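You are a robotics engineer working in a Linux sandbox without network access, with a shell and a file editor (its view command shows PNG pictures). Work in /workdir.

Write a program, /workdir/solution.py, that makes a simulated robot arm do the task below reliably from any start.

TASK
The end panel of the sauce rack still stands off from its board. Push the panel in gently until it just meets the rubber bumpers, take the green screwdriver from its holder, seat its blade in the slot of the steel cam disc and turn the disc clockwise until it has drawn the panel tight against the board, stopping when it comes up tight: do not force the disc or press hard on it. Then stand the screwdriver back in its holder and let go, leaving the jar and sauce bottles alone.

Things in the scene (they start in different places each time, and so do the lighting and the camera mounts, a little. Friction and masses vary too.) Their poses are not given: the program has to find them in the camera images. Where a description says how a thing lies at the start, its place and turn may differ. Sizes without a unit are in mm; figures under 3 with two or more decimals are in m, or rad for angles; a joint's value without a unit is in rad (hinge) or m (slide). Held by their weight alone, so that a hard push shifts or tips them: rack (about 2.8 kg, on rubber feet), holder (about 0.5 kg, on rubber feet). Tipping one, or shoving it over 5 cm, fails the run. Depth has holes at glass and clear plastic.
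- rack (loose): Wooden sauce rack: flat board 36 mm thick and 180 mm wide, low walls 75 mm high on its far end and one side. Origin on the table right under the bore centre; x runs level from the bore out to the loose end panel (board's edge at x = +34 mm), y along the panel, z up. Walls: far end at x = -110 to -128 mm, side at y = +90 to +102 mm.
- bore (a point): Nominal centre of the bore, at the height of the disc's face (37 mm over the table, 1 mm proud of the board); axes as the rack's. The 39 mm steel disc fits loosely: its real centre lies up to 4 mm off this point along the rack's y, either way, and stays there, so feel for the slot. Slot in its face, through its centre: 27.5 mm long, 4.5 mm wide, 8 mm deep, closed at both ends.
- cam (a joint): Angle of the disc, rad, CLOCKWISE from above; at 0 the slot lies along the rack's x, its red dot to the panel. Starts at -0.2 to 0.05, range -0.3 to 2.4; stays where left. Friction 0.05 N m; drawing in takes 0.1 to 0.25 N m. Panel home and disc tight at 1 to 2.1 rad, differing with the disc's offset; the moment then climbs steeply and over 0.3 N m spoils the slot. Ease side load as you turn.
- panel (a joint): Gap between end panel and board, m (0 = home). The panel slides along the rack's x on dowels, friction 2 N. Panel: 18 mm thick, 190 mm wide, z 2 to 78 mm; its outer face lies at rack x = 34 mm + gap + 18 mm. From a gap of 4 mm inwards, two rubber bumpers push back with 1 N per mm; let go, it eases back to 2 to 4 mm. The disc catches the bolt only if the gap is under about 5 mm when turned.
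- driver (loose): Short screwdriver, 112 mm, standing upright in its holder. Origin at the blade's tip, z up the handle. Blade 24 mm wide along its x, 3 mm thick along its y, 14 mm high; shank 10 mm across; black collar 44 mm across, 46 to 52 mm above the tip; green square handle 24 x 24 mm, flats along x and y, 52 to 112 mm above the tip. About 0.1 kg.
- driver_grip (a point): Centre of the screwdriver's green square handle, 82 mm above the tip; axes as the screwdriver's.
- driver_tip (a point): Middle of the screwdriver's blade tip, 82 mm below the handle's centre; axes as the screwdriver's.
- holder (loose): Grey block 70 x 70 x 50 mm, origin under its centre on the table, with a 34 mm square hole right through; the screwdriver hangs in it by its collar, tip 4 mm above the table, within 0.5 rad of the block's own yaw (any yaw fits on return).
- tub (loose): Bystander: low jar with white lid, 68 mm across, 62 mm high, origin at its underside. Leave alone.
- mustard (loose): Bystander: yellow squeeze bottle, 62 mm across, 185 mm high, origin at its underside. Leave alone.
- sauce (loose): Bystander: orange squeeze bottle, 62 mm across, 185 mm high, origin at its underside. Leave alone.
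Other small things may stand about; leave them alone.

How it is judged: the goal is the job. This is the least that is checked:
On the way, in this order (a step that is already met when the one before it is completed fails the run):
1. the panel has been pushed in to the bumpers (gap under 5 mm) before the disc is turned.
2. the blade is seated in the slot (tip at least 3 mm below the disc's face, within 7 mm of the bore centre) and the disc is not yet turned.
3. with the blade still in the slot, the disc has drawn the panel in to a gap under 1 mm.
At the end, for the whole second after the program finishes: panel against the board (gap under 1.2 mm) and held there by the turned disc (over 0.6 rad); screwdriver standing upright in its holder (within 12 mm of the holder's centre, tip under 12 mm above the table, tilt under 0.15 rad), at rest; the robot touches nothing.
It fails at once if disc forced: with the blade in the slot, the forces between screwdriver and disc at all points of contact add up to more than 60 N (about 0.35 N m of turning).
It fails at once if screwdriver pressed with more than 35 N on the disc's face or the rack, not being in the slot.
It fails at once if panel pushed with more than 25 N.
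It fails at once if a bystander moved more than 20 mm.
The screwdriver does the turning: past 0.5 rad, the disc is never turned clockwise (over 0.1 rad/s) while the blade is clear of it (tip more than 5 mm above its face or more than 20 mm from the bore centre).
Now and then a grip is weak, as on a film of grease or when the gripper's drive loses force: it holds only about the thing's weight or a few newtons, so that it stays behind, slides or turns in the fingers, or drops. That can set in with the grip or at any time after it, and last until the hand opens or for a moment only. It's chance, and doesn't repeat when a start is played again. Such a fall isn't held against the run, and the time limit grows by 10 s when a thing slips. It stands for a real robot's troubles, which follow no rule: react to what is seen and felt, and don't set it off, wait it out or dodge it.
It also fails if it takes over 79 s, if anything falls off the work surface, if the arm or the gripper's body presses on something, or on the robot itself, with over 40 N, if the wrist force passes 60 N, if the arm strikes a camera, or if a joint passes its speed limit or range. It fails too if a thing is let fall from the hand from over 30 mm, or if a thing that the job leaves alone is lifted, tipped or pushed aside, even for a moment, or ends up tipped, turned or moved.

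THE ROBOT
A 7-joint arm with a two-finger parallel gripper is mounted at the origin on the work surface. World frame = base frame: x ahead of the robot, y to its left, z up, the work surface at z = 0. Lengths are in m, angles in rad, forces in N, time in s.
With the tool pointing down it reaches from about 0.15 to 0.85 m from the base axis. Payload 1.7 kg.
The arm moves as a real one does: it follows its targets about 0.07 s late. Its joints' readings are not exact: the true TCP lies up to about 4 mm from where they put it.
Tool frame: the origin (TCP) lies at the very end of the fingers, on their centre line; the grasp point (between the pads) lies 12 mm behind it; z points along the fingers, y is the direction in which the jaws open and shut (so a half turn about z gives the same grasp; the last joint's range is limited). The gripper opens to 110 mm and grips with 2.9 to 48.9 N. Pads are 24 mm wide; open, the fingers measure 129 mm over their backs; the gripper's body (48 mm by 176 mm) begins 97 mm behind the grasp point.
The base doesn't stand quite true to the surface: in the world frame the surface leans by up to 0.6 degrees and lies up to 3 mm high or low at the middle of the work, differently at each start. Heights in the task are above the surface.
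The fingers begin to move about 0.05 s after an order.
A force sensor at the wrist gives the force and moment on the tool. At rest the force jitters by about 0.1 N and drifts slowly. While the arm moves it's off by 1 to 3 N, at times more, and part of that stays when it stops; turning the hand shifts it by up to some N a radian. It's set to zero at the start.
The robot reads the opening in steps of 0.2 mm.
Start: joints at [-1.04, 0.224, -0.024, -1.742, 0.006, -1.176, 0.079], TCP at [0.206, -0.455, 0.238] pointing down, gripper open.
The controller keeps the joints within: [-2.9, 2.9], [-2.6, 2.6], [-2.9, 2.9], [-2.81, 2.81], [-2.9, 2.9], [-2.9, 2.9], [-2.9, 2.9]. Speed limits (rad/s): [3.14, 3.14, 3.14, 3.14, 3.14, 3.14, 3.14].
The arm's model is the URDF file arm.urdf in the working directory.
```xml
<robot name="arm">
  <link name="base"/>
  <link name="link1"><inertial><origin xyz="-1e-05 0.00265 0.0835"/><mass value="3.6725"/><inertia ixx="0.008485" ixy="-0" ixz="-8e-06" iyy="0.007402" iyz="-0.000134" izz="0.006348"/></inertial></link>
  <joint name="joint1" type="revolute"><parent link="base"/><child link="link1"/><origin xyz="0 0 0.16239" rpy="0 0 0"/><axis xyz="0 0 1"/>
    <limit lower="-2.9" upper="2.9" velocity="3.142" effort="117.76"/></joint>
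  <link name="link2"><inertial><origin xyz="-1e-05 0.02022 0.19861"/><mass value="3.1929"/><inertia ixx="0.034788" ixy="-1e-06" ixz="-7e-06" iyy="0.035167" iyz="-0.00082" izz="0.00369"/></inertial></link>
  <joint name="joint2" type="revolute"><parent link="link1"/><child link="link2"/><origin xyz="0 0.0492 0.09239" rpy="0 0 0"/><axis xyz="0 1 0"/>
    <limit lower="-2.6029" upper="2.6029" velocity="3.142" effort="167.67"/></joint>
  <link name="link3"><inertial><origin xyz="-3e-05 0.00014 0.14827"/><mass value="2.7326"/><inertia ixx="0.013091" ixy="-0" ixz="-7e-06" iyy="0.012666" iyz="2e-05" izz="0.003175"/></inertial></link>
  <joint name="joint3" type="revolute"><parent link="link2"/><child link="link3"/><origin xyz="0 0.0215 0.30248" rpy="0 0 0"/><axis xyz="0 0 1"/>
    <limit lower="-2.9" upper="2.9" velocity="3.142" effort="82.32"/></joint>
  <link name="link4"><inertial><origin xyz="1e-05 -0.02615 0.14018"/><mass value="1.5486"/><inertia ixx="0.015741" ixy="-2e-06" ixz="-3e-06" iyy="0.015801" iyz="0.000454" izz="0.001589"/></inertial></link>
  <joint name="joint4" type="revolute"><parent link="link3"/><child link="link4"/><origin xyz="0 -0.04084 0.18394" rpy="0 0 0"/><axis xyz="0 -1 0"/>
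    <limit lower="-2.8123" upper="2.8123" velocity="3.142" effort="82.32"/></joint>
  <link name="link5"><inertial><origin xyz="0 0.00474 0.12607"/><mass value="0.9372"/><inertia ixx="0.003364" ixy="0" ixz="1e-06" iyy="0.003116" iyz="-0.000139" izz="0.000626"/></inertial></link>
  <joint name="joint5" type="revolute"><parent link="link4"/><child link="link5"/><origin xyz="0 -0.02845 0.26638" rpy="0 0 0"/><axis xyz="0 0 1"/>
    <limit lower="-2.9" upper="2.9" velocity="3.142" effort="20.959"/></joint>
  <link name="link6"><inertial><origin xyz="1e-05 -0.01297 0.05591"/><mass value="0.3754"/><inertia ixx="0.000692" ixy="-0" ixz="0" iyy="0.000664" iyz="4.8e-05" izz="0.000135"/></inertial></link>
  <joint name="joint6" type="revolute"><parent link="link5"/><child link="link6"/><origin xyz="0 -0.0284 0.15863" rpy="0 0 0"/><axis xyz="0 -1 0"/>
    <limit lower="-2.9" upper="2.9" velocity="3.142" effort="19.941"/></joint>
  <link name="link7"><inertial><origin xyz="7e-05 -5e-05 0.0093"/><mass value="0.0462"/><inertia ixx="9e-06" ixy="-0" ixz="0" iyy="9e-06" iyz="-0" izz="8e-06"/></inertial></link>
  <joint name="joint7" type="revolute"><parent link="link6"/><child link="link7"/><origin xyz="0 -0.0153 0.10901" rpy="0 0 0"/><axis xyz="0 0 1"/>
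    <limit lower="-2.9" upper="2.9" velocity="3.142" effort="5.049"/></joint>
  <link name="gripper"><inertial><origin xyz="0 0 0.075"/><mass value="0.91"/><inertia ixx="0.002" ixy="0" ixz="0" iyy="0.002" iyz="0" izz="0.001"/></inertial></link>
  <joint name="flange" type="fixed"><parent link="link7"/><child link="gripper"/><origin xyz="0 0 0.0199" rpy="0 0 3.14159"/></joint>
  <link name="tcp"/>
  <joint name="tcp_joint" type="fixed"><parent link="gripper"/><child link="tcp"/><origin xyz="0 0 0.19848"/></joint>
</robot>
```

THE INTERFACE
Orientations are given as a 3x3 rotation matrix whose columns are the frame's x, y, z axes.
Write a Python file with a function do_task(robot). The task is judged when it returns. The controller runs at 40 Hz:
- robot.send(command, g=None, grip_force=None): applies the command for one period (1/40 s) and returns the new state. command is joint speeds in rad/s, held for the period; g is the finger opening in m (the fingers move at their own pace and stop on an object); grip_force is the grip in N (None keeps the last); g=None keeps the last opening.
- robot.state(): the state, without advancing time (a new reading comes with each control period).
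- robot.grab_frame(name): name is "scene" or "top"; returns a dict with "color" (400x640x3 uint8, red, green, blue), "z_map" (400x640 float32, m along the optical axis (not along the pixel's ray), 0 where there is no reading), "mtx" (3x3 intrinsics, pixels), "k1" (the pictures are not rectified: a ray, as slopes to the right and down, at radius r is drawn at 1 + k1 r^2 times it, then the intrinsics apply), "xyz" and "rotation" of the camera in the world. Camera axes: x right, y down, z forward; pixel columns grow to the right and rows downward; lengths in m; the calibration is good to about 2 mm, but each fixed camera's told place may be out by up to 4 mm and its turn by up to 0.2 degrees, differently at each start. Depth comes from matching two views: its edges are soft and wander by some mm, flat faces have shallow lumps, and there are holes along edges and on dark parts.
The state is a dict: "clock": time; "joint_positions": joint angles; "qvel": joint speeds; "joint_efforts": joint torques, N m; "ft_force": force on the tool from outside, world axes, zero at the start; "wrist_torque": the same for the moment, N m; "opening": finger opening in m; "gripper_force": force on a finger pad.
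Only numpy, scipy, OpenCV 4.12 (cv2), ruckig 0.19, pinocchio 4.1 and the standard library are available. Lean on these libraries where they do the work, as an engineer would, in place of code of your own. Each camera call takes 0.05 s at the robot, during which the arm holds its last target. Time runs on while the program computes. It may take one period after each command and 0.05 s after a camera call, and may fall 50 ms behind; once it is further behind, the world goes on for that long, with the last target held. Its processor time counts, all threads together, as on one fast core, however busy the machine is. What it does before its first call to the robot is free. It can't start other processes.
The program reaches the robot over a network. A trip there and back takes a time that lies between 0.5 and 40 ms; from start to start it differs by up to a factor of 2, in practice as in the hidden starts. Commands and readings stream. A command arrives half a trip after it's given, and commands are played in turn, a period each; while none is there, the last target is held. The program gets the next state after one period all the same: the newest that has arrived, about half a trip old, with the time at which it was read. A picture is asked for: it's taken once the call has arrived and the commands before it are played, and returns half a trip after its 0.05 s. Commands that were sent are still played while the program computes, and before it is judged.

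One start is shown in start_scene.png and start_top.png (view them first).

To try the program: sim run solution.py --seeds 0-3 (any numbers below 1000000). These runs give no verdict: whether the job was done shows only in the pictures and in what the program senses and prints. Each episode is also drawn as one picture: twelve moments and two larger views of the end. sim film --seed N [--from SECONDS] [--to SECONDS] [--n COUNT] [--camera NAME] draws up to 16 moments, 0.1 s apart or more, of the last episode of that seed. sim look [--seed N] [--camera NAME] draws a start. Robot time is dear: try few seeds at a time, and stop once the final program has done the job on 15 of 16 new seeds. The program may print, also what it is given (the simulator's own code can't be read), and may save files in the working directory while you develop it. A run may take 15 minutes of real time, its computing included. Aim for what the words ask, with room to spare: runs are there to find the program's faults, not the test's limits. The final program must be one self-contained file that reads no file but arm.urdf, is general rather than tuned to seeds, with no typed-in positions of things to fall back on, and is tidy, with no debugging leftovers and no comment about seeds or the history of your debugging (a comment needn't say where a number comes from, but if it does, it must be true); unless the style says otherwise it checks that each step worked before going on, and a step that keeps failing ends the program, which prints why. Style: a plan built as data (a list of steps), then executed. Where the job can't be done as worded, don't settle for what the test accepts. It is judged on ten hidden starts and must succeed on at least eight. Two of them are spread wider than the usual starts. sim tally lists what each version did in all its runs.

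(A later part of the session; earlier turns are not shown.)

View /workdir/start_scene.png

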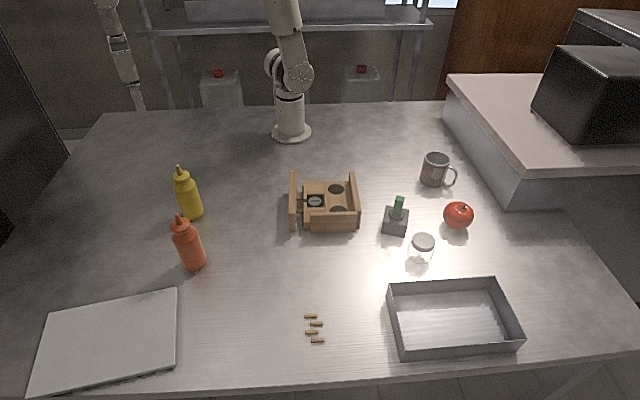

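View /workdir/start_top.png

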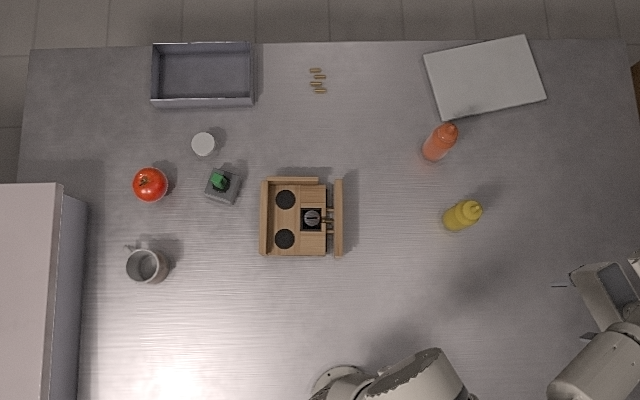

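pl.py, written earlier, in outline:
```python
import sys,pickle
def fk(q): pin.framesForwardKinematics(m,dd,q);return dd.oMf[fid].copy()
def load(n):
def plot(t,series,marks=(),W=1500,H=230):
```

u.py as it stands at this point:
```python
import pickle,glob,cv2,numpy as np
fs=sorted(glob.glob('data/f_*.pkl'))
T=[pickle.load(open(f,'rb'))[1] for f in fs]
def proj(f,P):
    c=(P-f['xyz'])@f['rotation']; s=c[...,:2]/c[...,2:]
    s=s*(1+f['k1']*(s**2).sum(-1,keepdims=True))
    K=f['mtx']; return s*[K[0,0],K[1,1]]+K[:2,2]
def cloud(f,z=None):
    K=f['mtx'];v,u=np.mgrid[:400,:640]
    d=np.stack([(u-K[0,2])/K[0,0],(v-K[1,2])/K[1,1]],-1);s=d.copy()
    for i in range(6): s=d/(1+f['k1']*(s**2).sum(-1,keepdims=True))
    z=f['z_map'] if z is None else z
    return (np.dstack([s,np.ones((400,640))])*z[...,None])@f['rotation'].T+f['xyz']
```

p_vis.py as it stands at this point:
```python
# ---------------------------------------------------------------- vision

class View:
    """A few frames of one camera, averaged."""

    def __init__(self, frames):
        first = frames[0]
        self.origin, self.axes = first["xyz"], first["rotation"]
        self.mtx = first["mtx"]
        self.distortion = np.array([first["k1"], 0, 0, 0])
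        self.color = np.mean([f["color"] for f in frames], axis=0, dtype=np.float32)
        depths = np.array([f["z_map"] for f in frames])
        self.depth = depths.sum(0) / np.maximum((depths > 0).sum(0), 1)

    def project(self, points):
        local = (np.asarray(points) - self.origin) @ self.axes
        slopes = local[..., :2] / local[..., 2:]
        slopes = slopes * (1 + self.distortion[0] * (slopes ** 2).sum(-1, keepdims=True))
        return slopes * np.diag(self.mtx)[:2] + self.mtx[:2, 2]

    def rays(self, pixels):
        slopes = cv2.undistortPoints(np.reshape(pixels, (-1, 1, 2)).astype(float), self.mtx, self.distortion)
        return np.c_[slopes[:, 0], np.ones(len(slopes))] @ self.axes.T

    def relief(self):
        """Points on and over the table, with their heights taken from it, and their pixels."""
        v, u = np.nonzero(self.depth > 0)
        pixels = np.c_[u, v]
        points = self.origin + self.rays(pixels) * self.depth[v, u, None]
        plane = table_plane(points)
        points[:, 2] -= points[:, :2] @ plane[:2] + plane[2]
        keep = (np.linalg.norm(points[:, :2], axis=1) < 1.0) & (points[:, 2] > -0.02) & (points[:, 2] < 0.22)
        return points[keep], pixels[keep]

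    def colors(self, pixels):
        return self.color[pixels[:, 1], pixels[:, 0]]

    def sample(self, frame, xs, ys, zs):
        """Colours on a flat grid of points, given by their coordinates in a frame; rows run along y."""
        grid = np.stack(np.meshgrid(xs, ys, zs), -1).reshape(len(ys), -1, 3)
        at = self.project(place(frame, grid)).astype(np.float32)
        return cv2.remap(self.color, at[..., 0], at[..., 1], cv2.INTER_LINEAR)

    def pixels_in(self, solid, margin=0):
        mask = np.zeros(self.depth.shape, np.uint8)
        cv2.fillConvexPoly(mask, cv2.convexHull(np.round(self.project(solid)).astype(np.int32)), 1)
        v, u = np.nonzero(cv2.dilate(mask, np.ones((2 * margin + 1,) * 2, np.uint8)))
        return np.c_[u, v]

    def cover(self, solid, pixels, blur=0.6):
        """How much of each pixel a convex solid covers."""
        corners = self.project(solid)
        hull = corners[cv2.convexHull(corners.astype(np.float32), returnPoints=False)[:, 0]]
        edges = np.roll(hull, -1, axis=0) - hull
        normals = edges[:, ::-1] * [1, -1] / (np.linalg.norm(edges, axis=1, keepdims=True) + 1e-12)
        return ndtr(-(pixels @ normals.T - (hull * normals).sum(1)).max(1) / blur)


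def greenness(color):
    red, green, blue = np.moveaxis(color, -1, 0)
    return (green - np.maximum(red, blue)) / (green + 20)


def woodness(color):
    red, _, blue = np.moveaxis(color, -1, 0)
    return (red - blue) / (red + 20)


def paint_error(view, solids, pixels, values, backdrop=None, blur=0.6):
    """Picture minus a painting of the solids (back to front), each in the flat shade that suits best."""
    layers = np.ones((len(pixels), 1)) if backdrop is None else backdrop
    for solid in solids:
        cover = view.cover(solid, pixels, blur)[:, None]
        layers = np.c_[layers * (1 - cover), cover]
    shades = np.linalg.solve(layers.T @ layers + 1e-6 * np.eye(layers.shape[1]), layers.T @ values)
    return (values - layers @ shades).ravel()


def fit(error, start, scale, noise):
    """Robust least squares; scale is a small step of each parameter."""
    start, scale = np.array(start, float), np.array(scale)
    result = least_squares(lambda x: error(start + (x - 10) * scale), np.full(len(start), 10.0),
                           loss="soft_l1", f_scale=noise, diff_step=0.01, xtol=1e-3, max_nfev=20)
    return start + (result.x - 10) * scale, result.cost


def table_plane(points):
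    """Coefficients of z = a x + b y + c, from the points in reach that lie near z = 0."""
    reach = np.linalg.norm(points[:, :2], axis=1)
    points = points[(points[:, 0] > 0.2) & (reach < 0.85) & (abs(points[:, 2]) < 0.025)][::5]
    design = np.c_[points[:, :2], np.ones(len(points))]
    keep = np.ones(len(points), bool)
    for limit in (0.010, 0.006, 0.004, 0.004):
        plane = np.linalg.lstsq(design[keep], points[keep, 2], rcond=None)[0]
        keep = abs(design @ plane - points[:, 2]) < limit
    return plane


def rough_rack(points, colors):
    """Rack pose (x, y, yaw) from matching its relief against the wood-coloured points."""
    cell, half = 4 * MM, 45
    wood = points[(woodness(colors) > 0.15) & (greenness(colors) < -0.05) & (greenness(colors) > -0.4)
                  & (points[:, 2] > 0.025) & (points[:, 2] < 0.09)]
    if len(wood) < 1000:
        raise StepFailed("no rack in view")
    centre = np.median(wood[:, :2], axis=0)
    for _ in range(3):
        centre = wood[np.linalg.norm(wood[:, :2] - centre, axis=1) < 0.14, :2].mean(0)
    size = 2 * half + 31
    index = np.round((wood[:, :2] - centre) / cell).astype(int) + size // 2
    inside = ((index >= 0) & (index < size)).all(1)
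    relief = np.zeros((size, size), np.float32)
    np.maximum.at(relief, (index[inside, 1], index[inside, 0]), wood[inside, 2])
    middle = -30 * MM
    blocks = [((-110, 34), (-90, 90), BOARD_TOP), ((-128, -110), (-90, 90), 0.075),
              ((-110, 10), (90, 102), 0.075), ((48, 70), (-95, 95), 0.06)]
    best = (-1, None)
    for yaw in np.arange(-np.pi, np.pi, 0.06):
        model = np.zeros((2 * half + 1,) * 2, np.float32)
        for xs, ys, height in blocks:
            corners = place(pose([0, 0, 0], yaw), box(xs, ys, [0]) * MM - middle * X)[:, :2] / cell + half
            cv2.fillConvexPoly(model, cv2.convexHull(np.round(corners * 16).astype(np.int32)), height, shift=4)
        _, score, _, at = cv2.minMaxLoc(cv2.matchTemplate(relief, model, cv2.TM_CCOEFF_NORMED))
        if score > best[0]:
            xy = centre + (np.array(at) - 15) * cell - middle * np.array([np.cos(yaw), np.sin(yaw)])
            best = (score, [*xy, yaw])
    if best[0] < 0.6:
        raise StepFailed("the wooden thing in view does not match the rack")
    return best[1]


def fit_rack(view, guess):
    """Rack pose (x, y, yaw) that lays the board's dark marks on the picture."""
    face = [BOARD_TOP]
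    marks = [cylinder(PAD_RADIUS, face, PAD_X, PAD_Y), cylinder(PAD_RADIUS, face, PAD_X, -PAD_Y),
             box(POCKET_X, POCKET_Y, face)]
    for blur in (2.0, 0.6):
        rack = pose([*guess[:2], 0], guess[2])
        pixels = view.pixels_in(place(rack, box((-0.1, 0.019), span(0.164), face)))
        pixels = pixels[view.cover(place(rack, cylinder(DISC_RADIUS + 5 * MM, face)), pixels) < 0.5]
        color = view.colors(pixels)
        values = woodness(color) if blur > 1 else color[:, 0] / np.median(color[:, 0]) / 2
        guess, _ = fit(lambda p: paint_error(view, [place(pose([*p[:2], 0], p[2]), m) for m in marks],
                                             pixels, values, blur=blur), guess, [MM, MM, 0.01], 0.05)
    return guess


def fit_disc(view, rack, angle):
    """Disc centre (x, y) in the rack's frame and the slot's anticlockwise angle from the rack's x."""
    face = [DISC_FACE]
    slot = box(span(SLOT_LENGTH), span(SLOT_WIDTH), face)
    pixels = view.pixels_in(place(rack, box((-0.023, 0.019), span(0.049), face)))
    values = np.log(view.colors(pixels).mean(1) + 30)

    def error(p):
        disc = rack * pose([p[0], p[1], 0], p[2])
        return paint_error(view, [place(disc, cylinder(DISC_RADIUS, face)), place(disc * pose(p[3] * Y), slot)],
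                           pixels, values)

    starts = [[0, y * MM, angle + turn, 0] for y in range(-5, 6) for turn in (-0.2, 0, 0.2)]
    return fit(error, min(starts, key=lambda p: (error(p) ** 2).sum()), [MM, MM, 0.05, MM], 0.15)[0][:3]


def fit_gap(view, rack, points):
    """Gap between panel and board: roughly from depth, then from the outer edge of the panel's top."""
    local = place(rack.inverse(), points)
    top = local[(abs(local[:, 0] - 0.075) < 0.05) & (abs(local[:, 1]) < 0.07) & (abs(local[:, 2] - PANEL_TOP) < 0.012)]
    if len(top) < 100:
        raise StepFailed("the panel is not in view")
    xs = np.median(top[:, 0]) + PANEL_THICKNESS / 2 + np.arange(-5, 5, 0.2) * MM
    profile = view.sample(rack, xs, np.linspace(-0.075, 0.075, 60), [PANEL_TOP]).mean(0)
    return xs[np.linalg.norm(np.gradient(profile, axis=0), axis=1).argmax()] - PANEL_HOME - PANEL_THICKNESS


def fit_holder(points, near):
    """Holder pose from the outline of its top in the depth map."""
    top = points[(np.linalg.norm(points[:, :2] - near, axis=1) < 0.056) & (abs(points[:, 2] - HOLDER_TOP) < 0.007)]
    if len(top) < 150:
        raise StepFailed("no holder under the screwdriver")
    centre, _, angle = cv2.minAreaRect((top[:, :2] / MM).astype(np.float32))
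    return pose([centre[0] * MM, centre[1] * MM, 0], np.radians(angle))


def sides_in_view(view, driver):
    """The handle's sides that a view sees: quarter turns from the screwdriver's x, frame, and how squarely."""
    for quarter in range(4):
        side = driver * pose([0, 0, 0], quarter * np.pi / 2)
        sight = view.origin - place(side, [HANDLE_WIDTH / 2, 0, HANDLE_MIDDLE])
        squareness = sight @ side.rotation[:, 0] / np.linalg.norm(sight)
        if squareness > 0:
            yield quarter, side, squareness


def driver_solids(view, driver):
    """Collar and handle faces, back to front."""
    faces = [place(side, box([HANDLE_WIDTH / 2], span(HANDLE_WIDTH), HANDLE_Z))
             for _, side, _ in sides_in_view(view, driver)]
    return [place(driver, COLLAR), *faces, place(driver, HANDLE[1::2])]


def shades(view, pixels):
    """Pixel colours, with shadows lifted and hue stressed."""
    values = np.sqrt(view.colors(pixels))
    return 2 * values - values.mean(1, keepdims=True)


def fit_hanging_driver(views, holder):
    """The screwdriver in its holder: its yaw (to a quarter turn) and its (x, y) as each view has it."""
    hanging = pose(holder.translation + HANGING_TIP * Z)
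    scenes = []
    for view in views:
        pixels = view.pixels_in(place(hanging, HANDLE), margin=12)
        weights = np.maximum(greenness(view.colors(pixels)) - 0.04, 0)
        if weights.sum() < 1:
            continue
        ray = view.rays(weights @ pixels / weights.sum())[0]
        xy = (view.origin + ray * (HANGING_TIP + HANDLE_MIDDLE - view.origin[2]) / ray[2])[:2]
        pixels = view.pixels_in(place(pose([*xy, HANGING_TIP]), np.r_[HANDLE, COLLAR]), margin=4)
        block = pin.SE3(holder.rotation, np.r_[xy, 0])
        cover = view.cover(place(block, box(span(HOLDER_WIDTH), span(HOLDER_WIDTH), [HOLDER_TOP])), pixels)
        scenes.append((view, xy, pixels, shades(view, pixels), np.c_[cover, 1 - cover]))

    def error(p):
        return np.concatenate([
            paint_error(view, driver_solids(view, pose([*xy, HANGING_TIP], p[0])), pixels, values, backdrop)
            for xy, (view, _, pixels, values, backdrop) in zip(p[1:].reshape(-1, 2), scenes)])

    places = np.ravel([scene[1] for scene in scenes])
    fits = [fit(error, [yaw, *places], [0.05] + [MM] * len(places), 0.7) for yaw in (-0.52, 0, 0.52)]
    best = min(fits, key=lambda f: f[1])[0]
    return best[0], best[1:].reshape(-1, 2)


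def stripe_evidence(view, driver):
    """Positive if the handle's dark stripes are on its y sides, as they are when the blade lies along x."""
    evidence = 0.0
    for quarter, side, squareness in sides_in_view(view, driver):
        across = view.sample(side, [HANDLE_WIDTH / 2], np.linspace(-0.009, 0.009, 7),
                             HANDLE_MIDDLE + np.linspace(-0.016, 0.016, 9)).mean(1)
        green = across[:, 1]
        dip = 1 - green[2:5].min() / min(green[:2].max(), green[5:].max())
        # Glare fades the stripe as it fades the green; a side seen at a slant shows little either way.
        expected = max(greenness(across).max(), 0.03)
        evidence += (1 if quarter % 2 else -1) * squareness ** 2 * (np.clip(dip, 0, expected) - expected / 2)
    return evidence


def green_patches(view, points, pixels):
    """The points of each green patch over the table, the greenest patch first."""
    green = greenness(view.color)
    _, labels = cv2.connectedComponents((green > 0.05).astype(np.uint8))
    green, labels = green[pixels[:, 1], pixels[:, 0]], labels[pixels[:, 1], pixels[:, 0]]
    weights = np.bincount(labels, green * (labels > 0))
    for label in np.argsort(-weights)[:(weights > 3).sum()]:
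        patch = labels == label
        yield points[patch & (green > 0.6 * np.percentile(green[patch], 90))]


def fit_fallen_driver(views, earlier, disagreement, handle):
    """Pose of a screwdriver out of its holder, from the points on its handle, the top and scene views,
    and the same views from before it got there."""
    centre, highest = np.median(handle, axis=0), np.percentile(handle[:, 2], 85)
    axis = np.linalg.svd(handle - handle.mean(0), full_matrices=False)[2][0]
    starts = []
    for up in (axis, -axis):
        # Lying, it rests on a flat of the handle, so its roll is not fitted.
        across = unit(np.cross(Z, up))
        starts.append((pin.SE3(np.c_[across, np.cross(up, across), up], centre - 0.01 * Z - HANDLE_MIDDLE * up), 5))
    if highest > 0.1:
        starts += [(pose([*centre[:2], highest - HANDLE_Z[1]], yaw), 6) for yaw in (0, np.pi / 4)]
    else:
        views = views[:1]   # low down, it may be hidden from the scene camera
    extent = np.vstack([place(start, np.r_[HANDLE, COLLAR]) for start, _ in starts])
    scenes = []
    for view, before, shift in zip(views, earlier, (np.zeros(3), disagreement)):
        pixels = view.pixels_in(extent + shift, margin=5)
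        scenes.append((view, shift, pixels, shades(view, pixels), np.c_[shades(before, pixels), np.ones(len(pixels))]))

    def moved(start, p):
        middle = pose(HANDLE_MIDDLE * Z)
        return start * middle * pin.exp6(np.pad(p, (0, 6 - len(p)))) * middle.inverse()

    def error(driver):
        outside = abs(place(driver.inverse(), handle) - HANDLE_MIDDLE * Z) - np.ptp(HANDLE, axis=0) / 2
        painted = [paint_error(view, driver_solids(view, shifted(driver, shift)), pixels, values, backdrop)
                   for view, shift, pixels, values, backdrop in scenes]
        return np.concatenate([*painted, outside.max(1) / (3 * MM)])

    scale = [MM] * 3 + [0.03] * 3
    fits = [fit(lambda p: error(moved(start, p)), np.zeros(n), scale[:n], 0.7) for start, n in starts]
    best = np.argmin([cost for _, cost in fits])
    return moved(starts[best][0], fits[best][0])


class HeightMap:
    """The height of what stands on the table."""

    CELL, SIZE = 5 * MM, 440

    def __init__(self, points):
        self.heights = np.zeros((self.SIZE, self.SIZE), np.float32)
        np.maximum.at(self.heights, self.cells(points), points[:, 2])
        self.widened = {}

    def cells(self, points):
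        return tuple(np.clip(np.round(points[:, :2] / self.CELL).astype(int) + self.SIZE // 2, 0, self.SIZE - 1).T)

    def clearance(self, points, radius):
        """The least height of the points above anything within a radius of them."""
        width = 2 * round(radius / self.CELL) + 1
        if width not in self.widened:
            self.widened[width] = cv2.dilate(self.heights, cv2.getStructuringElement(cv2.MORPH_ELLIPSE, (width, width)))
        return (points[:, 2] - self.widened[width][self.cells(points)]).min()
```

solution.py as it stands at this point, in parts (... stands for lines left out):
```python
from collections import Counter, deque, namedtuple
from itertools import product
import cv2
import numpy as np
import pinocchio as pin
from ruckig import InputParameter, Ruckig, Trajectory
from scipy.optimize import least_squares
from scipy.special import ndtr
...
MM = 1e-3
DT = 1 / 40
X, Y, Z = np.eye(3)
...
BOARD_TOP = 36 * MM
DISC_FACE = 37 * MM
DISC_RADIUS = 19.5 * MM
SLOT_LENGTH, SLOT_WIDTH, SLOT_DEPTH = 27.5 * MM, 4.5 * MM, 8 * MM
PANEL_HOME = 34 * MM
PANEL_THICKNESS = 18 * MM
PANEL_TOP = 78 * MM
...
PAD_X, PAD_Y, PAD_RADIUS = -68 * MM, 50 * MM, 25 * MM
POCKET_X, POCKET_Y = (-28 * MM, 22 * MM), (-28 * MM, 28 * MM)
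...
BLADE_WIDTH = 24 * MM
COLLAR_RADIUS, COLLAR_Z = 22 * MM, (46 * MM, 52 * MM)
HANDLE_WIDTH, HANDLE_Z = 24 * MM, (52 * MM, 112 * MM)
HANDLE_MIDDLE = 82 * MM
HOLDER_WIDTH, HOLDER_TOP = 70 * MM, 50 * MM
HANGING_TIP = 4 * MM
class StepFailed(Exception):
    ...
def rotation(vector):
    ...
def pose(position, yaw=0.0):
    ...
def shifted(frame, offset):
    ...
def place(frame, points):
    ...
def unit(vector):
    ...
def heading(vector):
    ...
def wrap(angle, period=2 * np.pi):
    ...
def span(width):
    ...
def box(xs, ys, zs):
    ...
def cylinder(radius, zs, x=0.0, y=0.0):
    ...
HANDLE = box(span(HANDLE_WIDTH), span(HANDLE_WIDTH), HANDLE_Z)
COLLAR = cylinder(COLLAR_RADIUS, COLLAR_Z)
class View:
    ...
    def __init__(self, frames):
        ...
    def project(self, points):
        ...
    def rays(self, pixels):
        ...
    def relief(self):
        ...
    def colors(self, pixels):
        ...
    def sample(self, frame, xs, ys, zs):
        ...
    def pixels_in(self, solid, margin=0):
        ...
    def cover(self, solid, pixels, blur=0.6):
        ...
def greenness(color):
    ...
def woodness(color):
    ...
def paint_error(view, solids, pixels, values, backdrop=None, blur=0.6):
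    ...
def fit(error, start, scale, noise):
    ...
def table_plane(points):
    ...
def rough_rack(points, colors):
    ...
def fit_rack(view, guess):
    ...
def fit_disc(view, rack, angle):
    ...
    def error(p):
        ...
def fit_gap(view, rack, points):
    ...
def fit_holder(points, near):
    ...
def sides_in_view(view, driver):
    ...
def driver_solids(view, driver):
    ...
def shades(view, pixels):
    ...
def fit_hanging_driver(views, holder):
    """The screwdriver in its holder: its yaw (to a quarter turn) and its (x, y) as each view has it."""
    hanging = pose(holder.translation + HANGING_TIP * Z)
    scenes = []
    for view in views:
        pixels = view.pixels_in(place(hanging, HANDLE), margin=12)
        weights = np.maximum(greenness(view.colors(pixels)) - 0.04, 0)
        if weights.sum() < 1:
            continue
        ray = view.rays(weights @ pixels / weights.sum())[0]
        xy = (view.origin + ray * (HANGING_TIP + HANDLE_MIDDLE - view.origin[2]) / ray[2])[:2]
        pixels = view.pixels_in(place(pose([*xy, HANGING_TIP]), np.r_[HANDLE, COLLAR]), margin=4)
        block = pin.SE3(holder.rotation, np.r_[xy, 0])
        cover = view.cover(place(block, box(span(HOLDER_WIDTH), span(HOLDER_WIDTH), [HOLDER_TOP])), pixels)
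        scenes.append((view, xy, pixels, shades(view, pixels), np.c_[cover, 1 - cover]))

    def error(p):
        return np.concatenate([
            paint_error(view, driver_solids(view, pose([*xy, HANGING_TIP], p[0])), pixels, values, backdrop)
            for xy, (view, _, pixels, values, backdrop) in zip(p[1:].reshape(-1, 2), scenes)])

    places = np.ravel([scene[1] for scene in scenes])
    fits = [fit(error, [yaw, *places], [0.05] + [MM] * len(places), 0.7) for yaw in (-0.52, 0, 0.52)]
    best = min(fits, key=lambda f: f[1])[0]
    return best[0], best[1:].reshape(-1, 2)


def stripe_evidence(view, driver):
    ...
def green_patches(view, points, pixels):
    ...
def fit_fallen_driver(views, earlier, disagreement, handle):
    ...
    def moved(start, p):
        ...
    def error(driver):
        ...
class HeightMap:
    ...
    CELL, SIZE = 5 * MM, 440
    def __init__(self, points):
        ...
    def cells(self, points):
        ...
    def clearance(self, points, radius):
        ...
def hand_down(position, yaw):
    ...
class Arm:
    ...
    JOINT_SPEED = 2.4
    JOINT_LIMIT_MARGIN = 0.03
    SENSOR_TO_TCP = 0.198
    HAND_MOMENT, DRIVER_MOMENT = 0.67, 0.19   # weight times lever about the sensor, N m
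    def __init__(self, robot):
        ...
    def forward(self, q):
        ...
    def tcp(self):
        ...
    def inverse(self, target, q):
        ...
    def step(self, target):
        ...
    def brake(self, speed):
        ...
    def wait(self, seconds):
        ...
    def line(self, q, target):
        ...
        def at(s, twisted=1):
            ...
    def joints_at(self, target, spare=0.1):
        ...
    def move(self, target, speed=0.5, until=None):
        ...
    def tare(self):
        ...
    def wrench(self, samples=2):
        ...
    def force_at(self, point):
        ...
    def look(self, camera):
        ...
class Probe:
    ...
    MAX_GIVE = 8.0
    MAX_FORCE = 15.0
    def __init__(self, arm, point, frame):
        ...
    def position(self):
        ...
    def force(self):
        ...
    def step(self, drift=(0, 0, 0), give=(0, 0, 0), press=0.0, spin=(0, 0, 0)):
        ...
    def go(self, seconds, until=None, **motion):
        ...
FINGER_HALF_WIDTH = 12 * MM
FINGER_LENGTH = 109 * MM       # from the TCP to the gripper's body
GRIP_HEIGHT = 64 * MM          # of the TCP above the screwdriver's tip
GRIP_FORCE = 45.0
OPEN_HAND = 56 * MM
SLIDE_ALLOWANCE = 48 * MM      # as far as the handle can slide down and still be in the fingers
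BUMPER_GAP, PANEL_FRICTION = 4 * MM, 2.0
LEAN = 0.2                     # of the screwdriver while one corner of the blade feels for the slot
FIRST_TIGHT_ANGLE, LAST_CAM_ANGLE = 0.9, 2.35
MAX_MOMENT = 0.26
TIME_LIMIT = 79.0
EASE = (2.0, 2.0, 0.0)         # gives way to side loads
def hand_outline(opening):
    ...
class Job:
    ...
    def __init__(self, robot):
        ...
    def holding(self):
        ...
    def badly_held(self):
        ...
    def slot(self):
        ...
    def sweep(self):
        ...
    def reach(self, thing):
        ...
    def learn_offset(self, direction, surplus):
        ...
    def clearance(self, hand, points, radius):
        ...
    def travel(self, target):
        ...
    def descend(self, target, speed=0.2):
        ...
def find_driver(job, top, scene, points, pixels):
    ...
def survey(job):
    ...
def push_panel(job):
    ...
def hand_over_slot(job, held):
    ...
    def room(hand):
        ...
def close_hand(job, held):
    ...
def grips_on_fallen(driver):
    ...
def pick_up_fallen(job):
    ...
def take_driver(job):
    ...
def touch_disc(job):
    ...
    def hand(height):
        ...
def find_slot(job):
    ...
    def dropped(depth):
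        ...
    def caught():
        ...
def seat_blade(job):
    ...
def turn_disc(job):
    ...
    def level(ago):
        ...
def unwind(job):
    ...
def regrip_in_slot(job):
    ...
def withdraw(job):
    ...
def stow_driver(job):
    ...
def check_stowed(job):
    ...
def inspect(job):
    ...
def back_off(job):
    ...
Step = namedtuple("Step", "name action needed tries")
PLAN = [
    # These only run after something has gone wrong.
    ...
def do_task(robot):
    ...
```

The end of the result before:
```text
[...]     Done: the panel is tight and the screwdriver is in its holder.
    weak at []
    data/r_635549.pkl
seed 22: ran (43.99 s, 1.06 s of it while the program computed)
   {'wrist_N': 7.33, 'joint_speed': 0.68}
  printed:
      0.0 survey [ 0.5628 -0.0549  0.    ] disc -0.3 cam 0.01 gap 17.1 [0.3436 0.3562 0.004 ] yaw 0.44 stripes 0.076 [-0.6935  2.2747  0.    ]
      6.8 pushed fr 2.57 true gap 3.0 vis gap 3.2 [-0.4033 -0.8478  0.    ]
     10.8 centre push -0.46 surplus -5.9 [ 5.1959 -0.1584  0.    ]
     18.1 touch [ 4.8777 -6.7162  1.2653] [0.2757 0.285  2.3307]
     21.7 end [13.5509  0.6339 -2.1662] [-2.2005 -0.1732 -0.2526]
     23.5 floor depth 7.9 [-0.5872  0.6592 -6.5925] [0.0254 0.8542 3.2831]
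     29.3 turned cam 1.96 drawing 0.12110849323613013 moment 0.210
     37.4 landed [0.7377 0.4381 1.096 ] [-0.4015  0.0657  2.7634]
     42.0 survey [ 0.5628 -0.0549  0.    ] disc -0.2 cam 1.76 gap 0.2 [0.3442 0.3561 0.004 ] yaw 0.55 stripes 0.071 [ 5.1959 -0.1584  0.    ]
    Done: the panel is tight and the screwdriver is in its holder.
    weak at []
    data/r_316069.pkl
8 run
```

```bash
cd /workdir; python3 pl.py 351861 16.5 21; cat > t2.py <<'E'
from pl import *
import glob,time
D=[]
for f in sorted(glob.glob('data/r_*.pkl')):
    L=load(f[7:-4]);ld=[i for i,s in L['marks'] if s[0]=='landed']
    if not ld or L['marks'][-1][1][0]!='survey' or L['fr'][-1][0]<ld[-1]: continue
    R=fk(L['q'][ld[-1]]).rotation
    if R[2,2]>-.99 or abs(L['o'][ld[-1]-1]-.024)>.0006 or L['t'][-1]-L['t'][ld[-1]]>7: continue
    top=View([x[2] for x in L['fr'][-4:-2]]);sc=View([x[2] for x in L['fr'][-2:]])
    P,px=top.relief();h=next(green_patches(top,P,px));D.append((f,top,sc,fit_holder(P,np.median(h[:,:2],0)),heading(R[:,1])))
print(len(D))
src=open('p_vis.py').read()
def test(name,*reps,pre=''):
    s=src
    for a,b in reps:
        assert a in s,a;s=s.replace(a,b)
    G={};exec(open('p_head.py').read()+pre+'\n'+s,G);t=time.process_time()
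    e=np.array([wrap(G['fit_hanging_driver']([t_,s_],H)[0]-y,np.pi/2) for f,t_,s_,H,y in D])
    print(name,'rms %.3f max %.2f'%(np.sqrt((e**2).mean()),abs(e).max()),e.round(2),'%.2f'%((time.process_time()-t)/len(D)))
np.set_printoptions(linewidth=200,suppress=True)
if __name__=='__main__':
  test('base')
  for w in(22,23,25): test('w%d'%w,pre='HANDLE_WIDTH=%f;HANDLE = box(span(HANDLE_WIDTH), span(HANDLE_WIDTH), HANDLE_Z)'%(w*1e-3))
  test('lum',("2 * values - values.mean(1, keepdims=True)","values"))
  test('lum2',("2 * values - values.mean(1, keepdims=True)","values[:,1:2]"))
  test('blur',("backdrop=None, blur=0.6","backdrop=None, blur=0.4"))
  st=('''    return [place(driver, COLLAR), *faces,''','''    faces+=[place(side, box([HANDLE_WIDTH / 2], span(.009), (.064,.1))) for _, side, _ in sides_in_view(view, driver)]
    return [place(driver, COLLAR), *faces,''')
  test('stripes',st)
  test('stripes lum',st,("2 * values - values.mean(1, keepdims=True)","values"))
E
OMP_NUM_THREADS=1 python3 t2.py
```

View /workdir/pics/a.png

```text
15
base rms 0.090 max 0.21 [-0.04  0.    0.02  0.02 -0.    0.11 -0.04  0.17 -0.01  0.01  0.06  0.01  0.21 -0.01 -0.17] 0.26
w22 rms 0.056 max 0.12 [-0.02  0.11 -0.02  0.   -0.01  0.07  0.02  0.12  0.02  0.    0.08  0.04  0.01  0.02 -0.07] 0.24
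w23 rms 0.067 max 0.16 [-0.02  0.11  0.01  0.01  0.01  0.08 -0.03  0.16  0.    0.    0.07  0.03  0.    0.07 -0.1 ] 0.24
w25 rms 0.117 max 0.24 [-0.1   0.    0.03  0.05  0.01  0.13 -0.05  0.2   0.01 -0.08 -0.08  0.01  0.24 -0.12 -0.21] 0.27
lum rms 0.071 max 0.17 [-0.05 -0.    0.02  0.02 -0.    0.11 -0.04  0.16 -0.01  0.01  0.07  0.01  0.   -0.01 -0.17] 0.23
lum2 rms 0.072 max 0.22 [-0.01  0.    0.04  0.02 -0.01 -0.03 -0.01  0.11 -0.02  0.02 -0.06  0.01  0.22 -0.01 -0.11] 0.23
blur rms 0.090 max 0.22 [ 0.01 -0.12 -0.    0.02 -0.01  0.12 -0.03  0.12 -0.01  0.02  0.07  0.01  0.22  0.   -0.14] 0.25
stripes rms 0.107 max 0.22 [-0.05  0.1   0.01  0.   -0.01  0.17 -0.06  0.08 -0.    0.01  0.18  0.01  0.22 -0.08 -0.18] 0.34
stripes lum rms 0.091 max 0.19 [-0.05  0.11 -0.01 -0.02 -0.02  0.16 -0.06  0.08 -0.01  0.01  0.18  0.02  0.   -0.08 -0.19] 0.34
```

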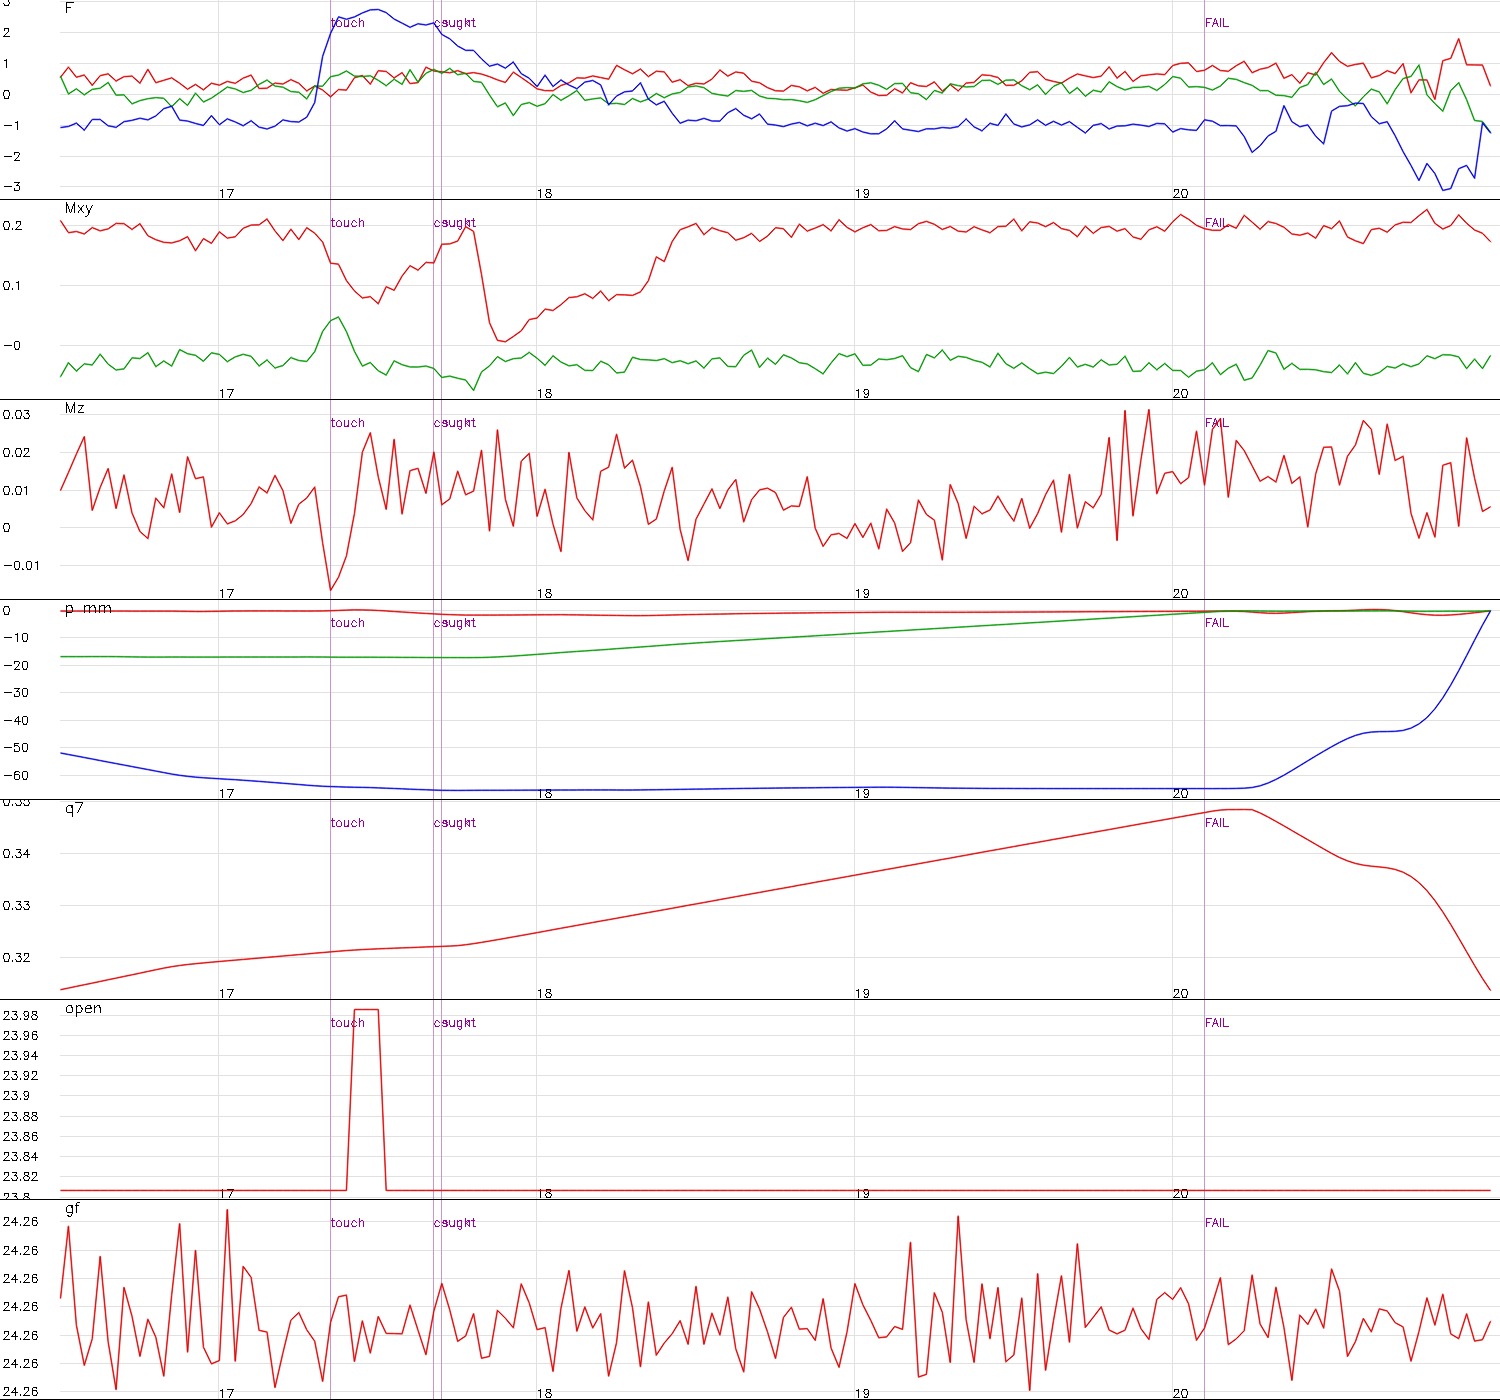

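```bash
cd /workdir; cat > t3.py <<'E'
from t2 import *
from u import T,fs
t=T[[i for i,f in enumerate(fs) if '574476' in f][0]];top,sc=View(t['top']),View(t['scene']);P,px=top.relief();h=next(green_patches(top,P,px));D.append(('x',top,sc,fit_holder(P,np.median(h[:,:2],0)),-.2))
for w in(20,21,22):
  pre='HANDLE_WIDTH=%f;HANDLE = box(span(HANDLE_WIDTH), span(HANDLE_WIDTH), HANDLE_Z)'%(w*1e-3)
  test('w%d'%w,pre=pre)
  test('w%d lum'%w,("2 * values - values.mean(1, keepdims=True)","values"),pre=pre)
  test('w%d lum 4st'%w,("2 * values - values.mean(1, keepdims=True)","values"),("(-0.52, 0, 0.52)","(-.6,-.2,.2,.6)"),pre=pre)
E
OMP_NUM_THREADS=1 python3 t3.py
```

```text
15
w20 rms 0.155 max 0.55 [ 0.03  0.19  0.07 -0.01  0.03  0.04  0.02  0.05  0.07 -0.    0.09  0.08 -0.1  -0.    0.07  0.55] 0.24
w20 lum rms 0.155 max 0.55 [ 0.03  0.19  0.07 -0.01  0.03 -0.01  0.02  0.05  0.08 -0.    0.07  0.08 -0.12 -0.    0.06  0.55] 0.21
w20 lum 4st rms 0.149 max 0.55 [-0.02  0.1   0.07 -0.01  0.   -0.01  0.02  0.05  0.06 -0.    0.07  0.09 -0.12 -0.    0.06  0.55] 0.29
w21 rms 0.141 max 0.52 [-0.02  0.11 -0.02 -0.01 -0.04  0.05  0.03  0.09  0.06  0.    0.09  0.05 -0.05 -0.01  0.02  0.52] 0.23
w21 lum rms 0.140 max 0.53 [-0.02  0.09 -0.03 -0.01 -0.05  0.05  0.03  0.08  0.05  0.    0.07  0.05 -0.07 -0.01  0.02  0.53] 0.22
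w21 lum 4st rms 0.140 max 0.52 [-0.02  0.09 -0.03 -0.01 -0.05  0.05  0.03  0.08  0.05  0.    0.08  0.05 -0.07 -0.01  0.02  0.52] 0.27
w22 rms 0.137 max 0.50 [-0.02  0.11 -0.02  0.   -0.01  0.07  0.02  0.12  0.02  0.    0.08  0.04  0.01  0.02 -0.07  0.5 ] 0.23
w22 lum rms 0.138 max 0.51 [-0.03  0.1  -0.02  0.   -0.01  0.05  0.02  0.11  0.01  0.01  0.08  0.04 -0.06  0.02 -0.06  0.51] 0.22
w22 lum 4st rms 0.139 max 0.52 [-0.03  0.1  -0.02  0.   -0.01  0.05 -0.02  0.11  0.02  0.    0.08  0.04 -0.06  0.02 -0.06  0.52] 0.29
```

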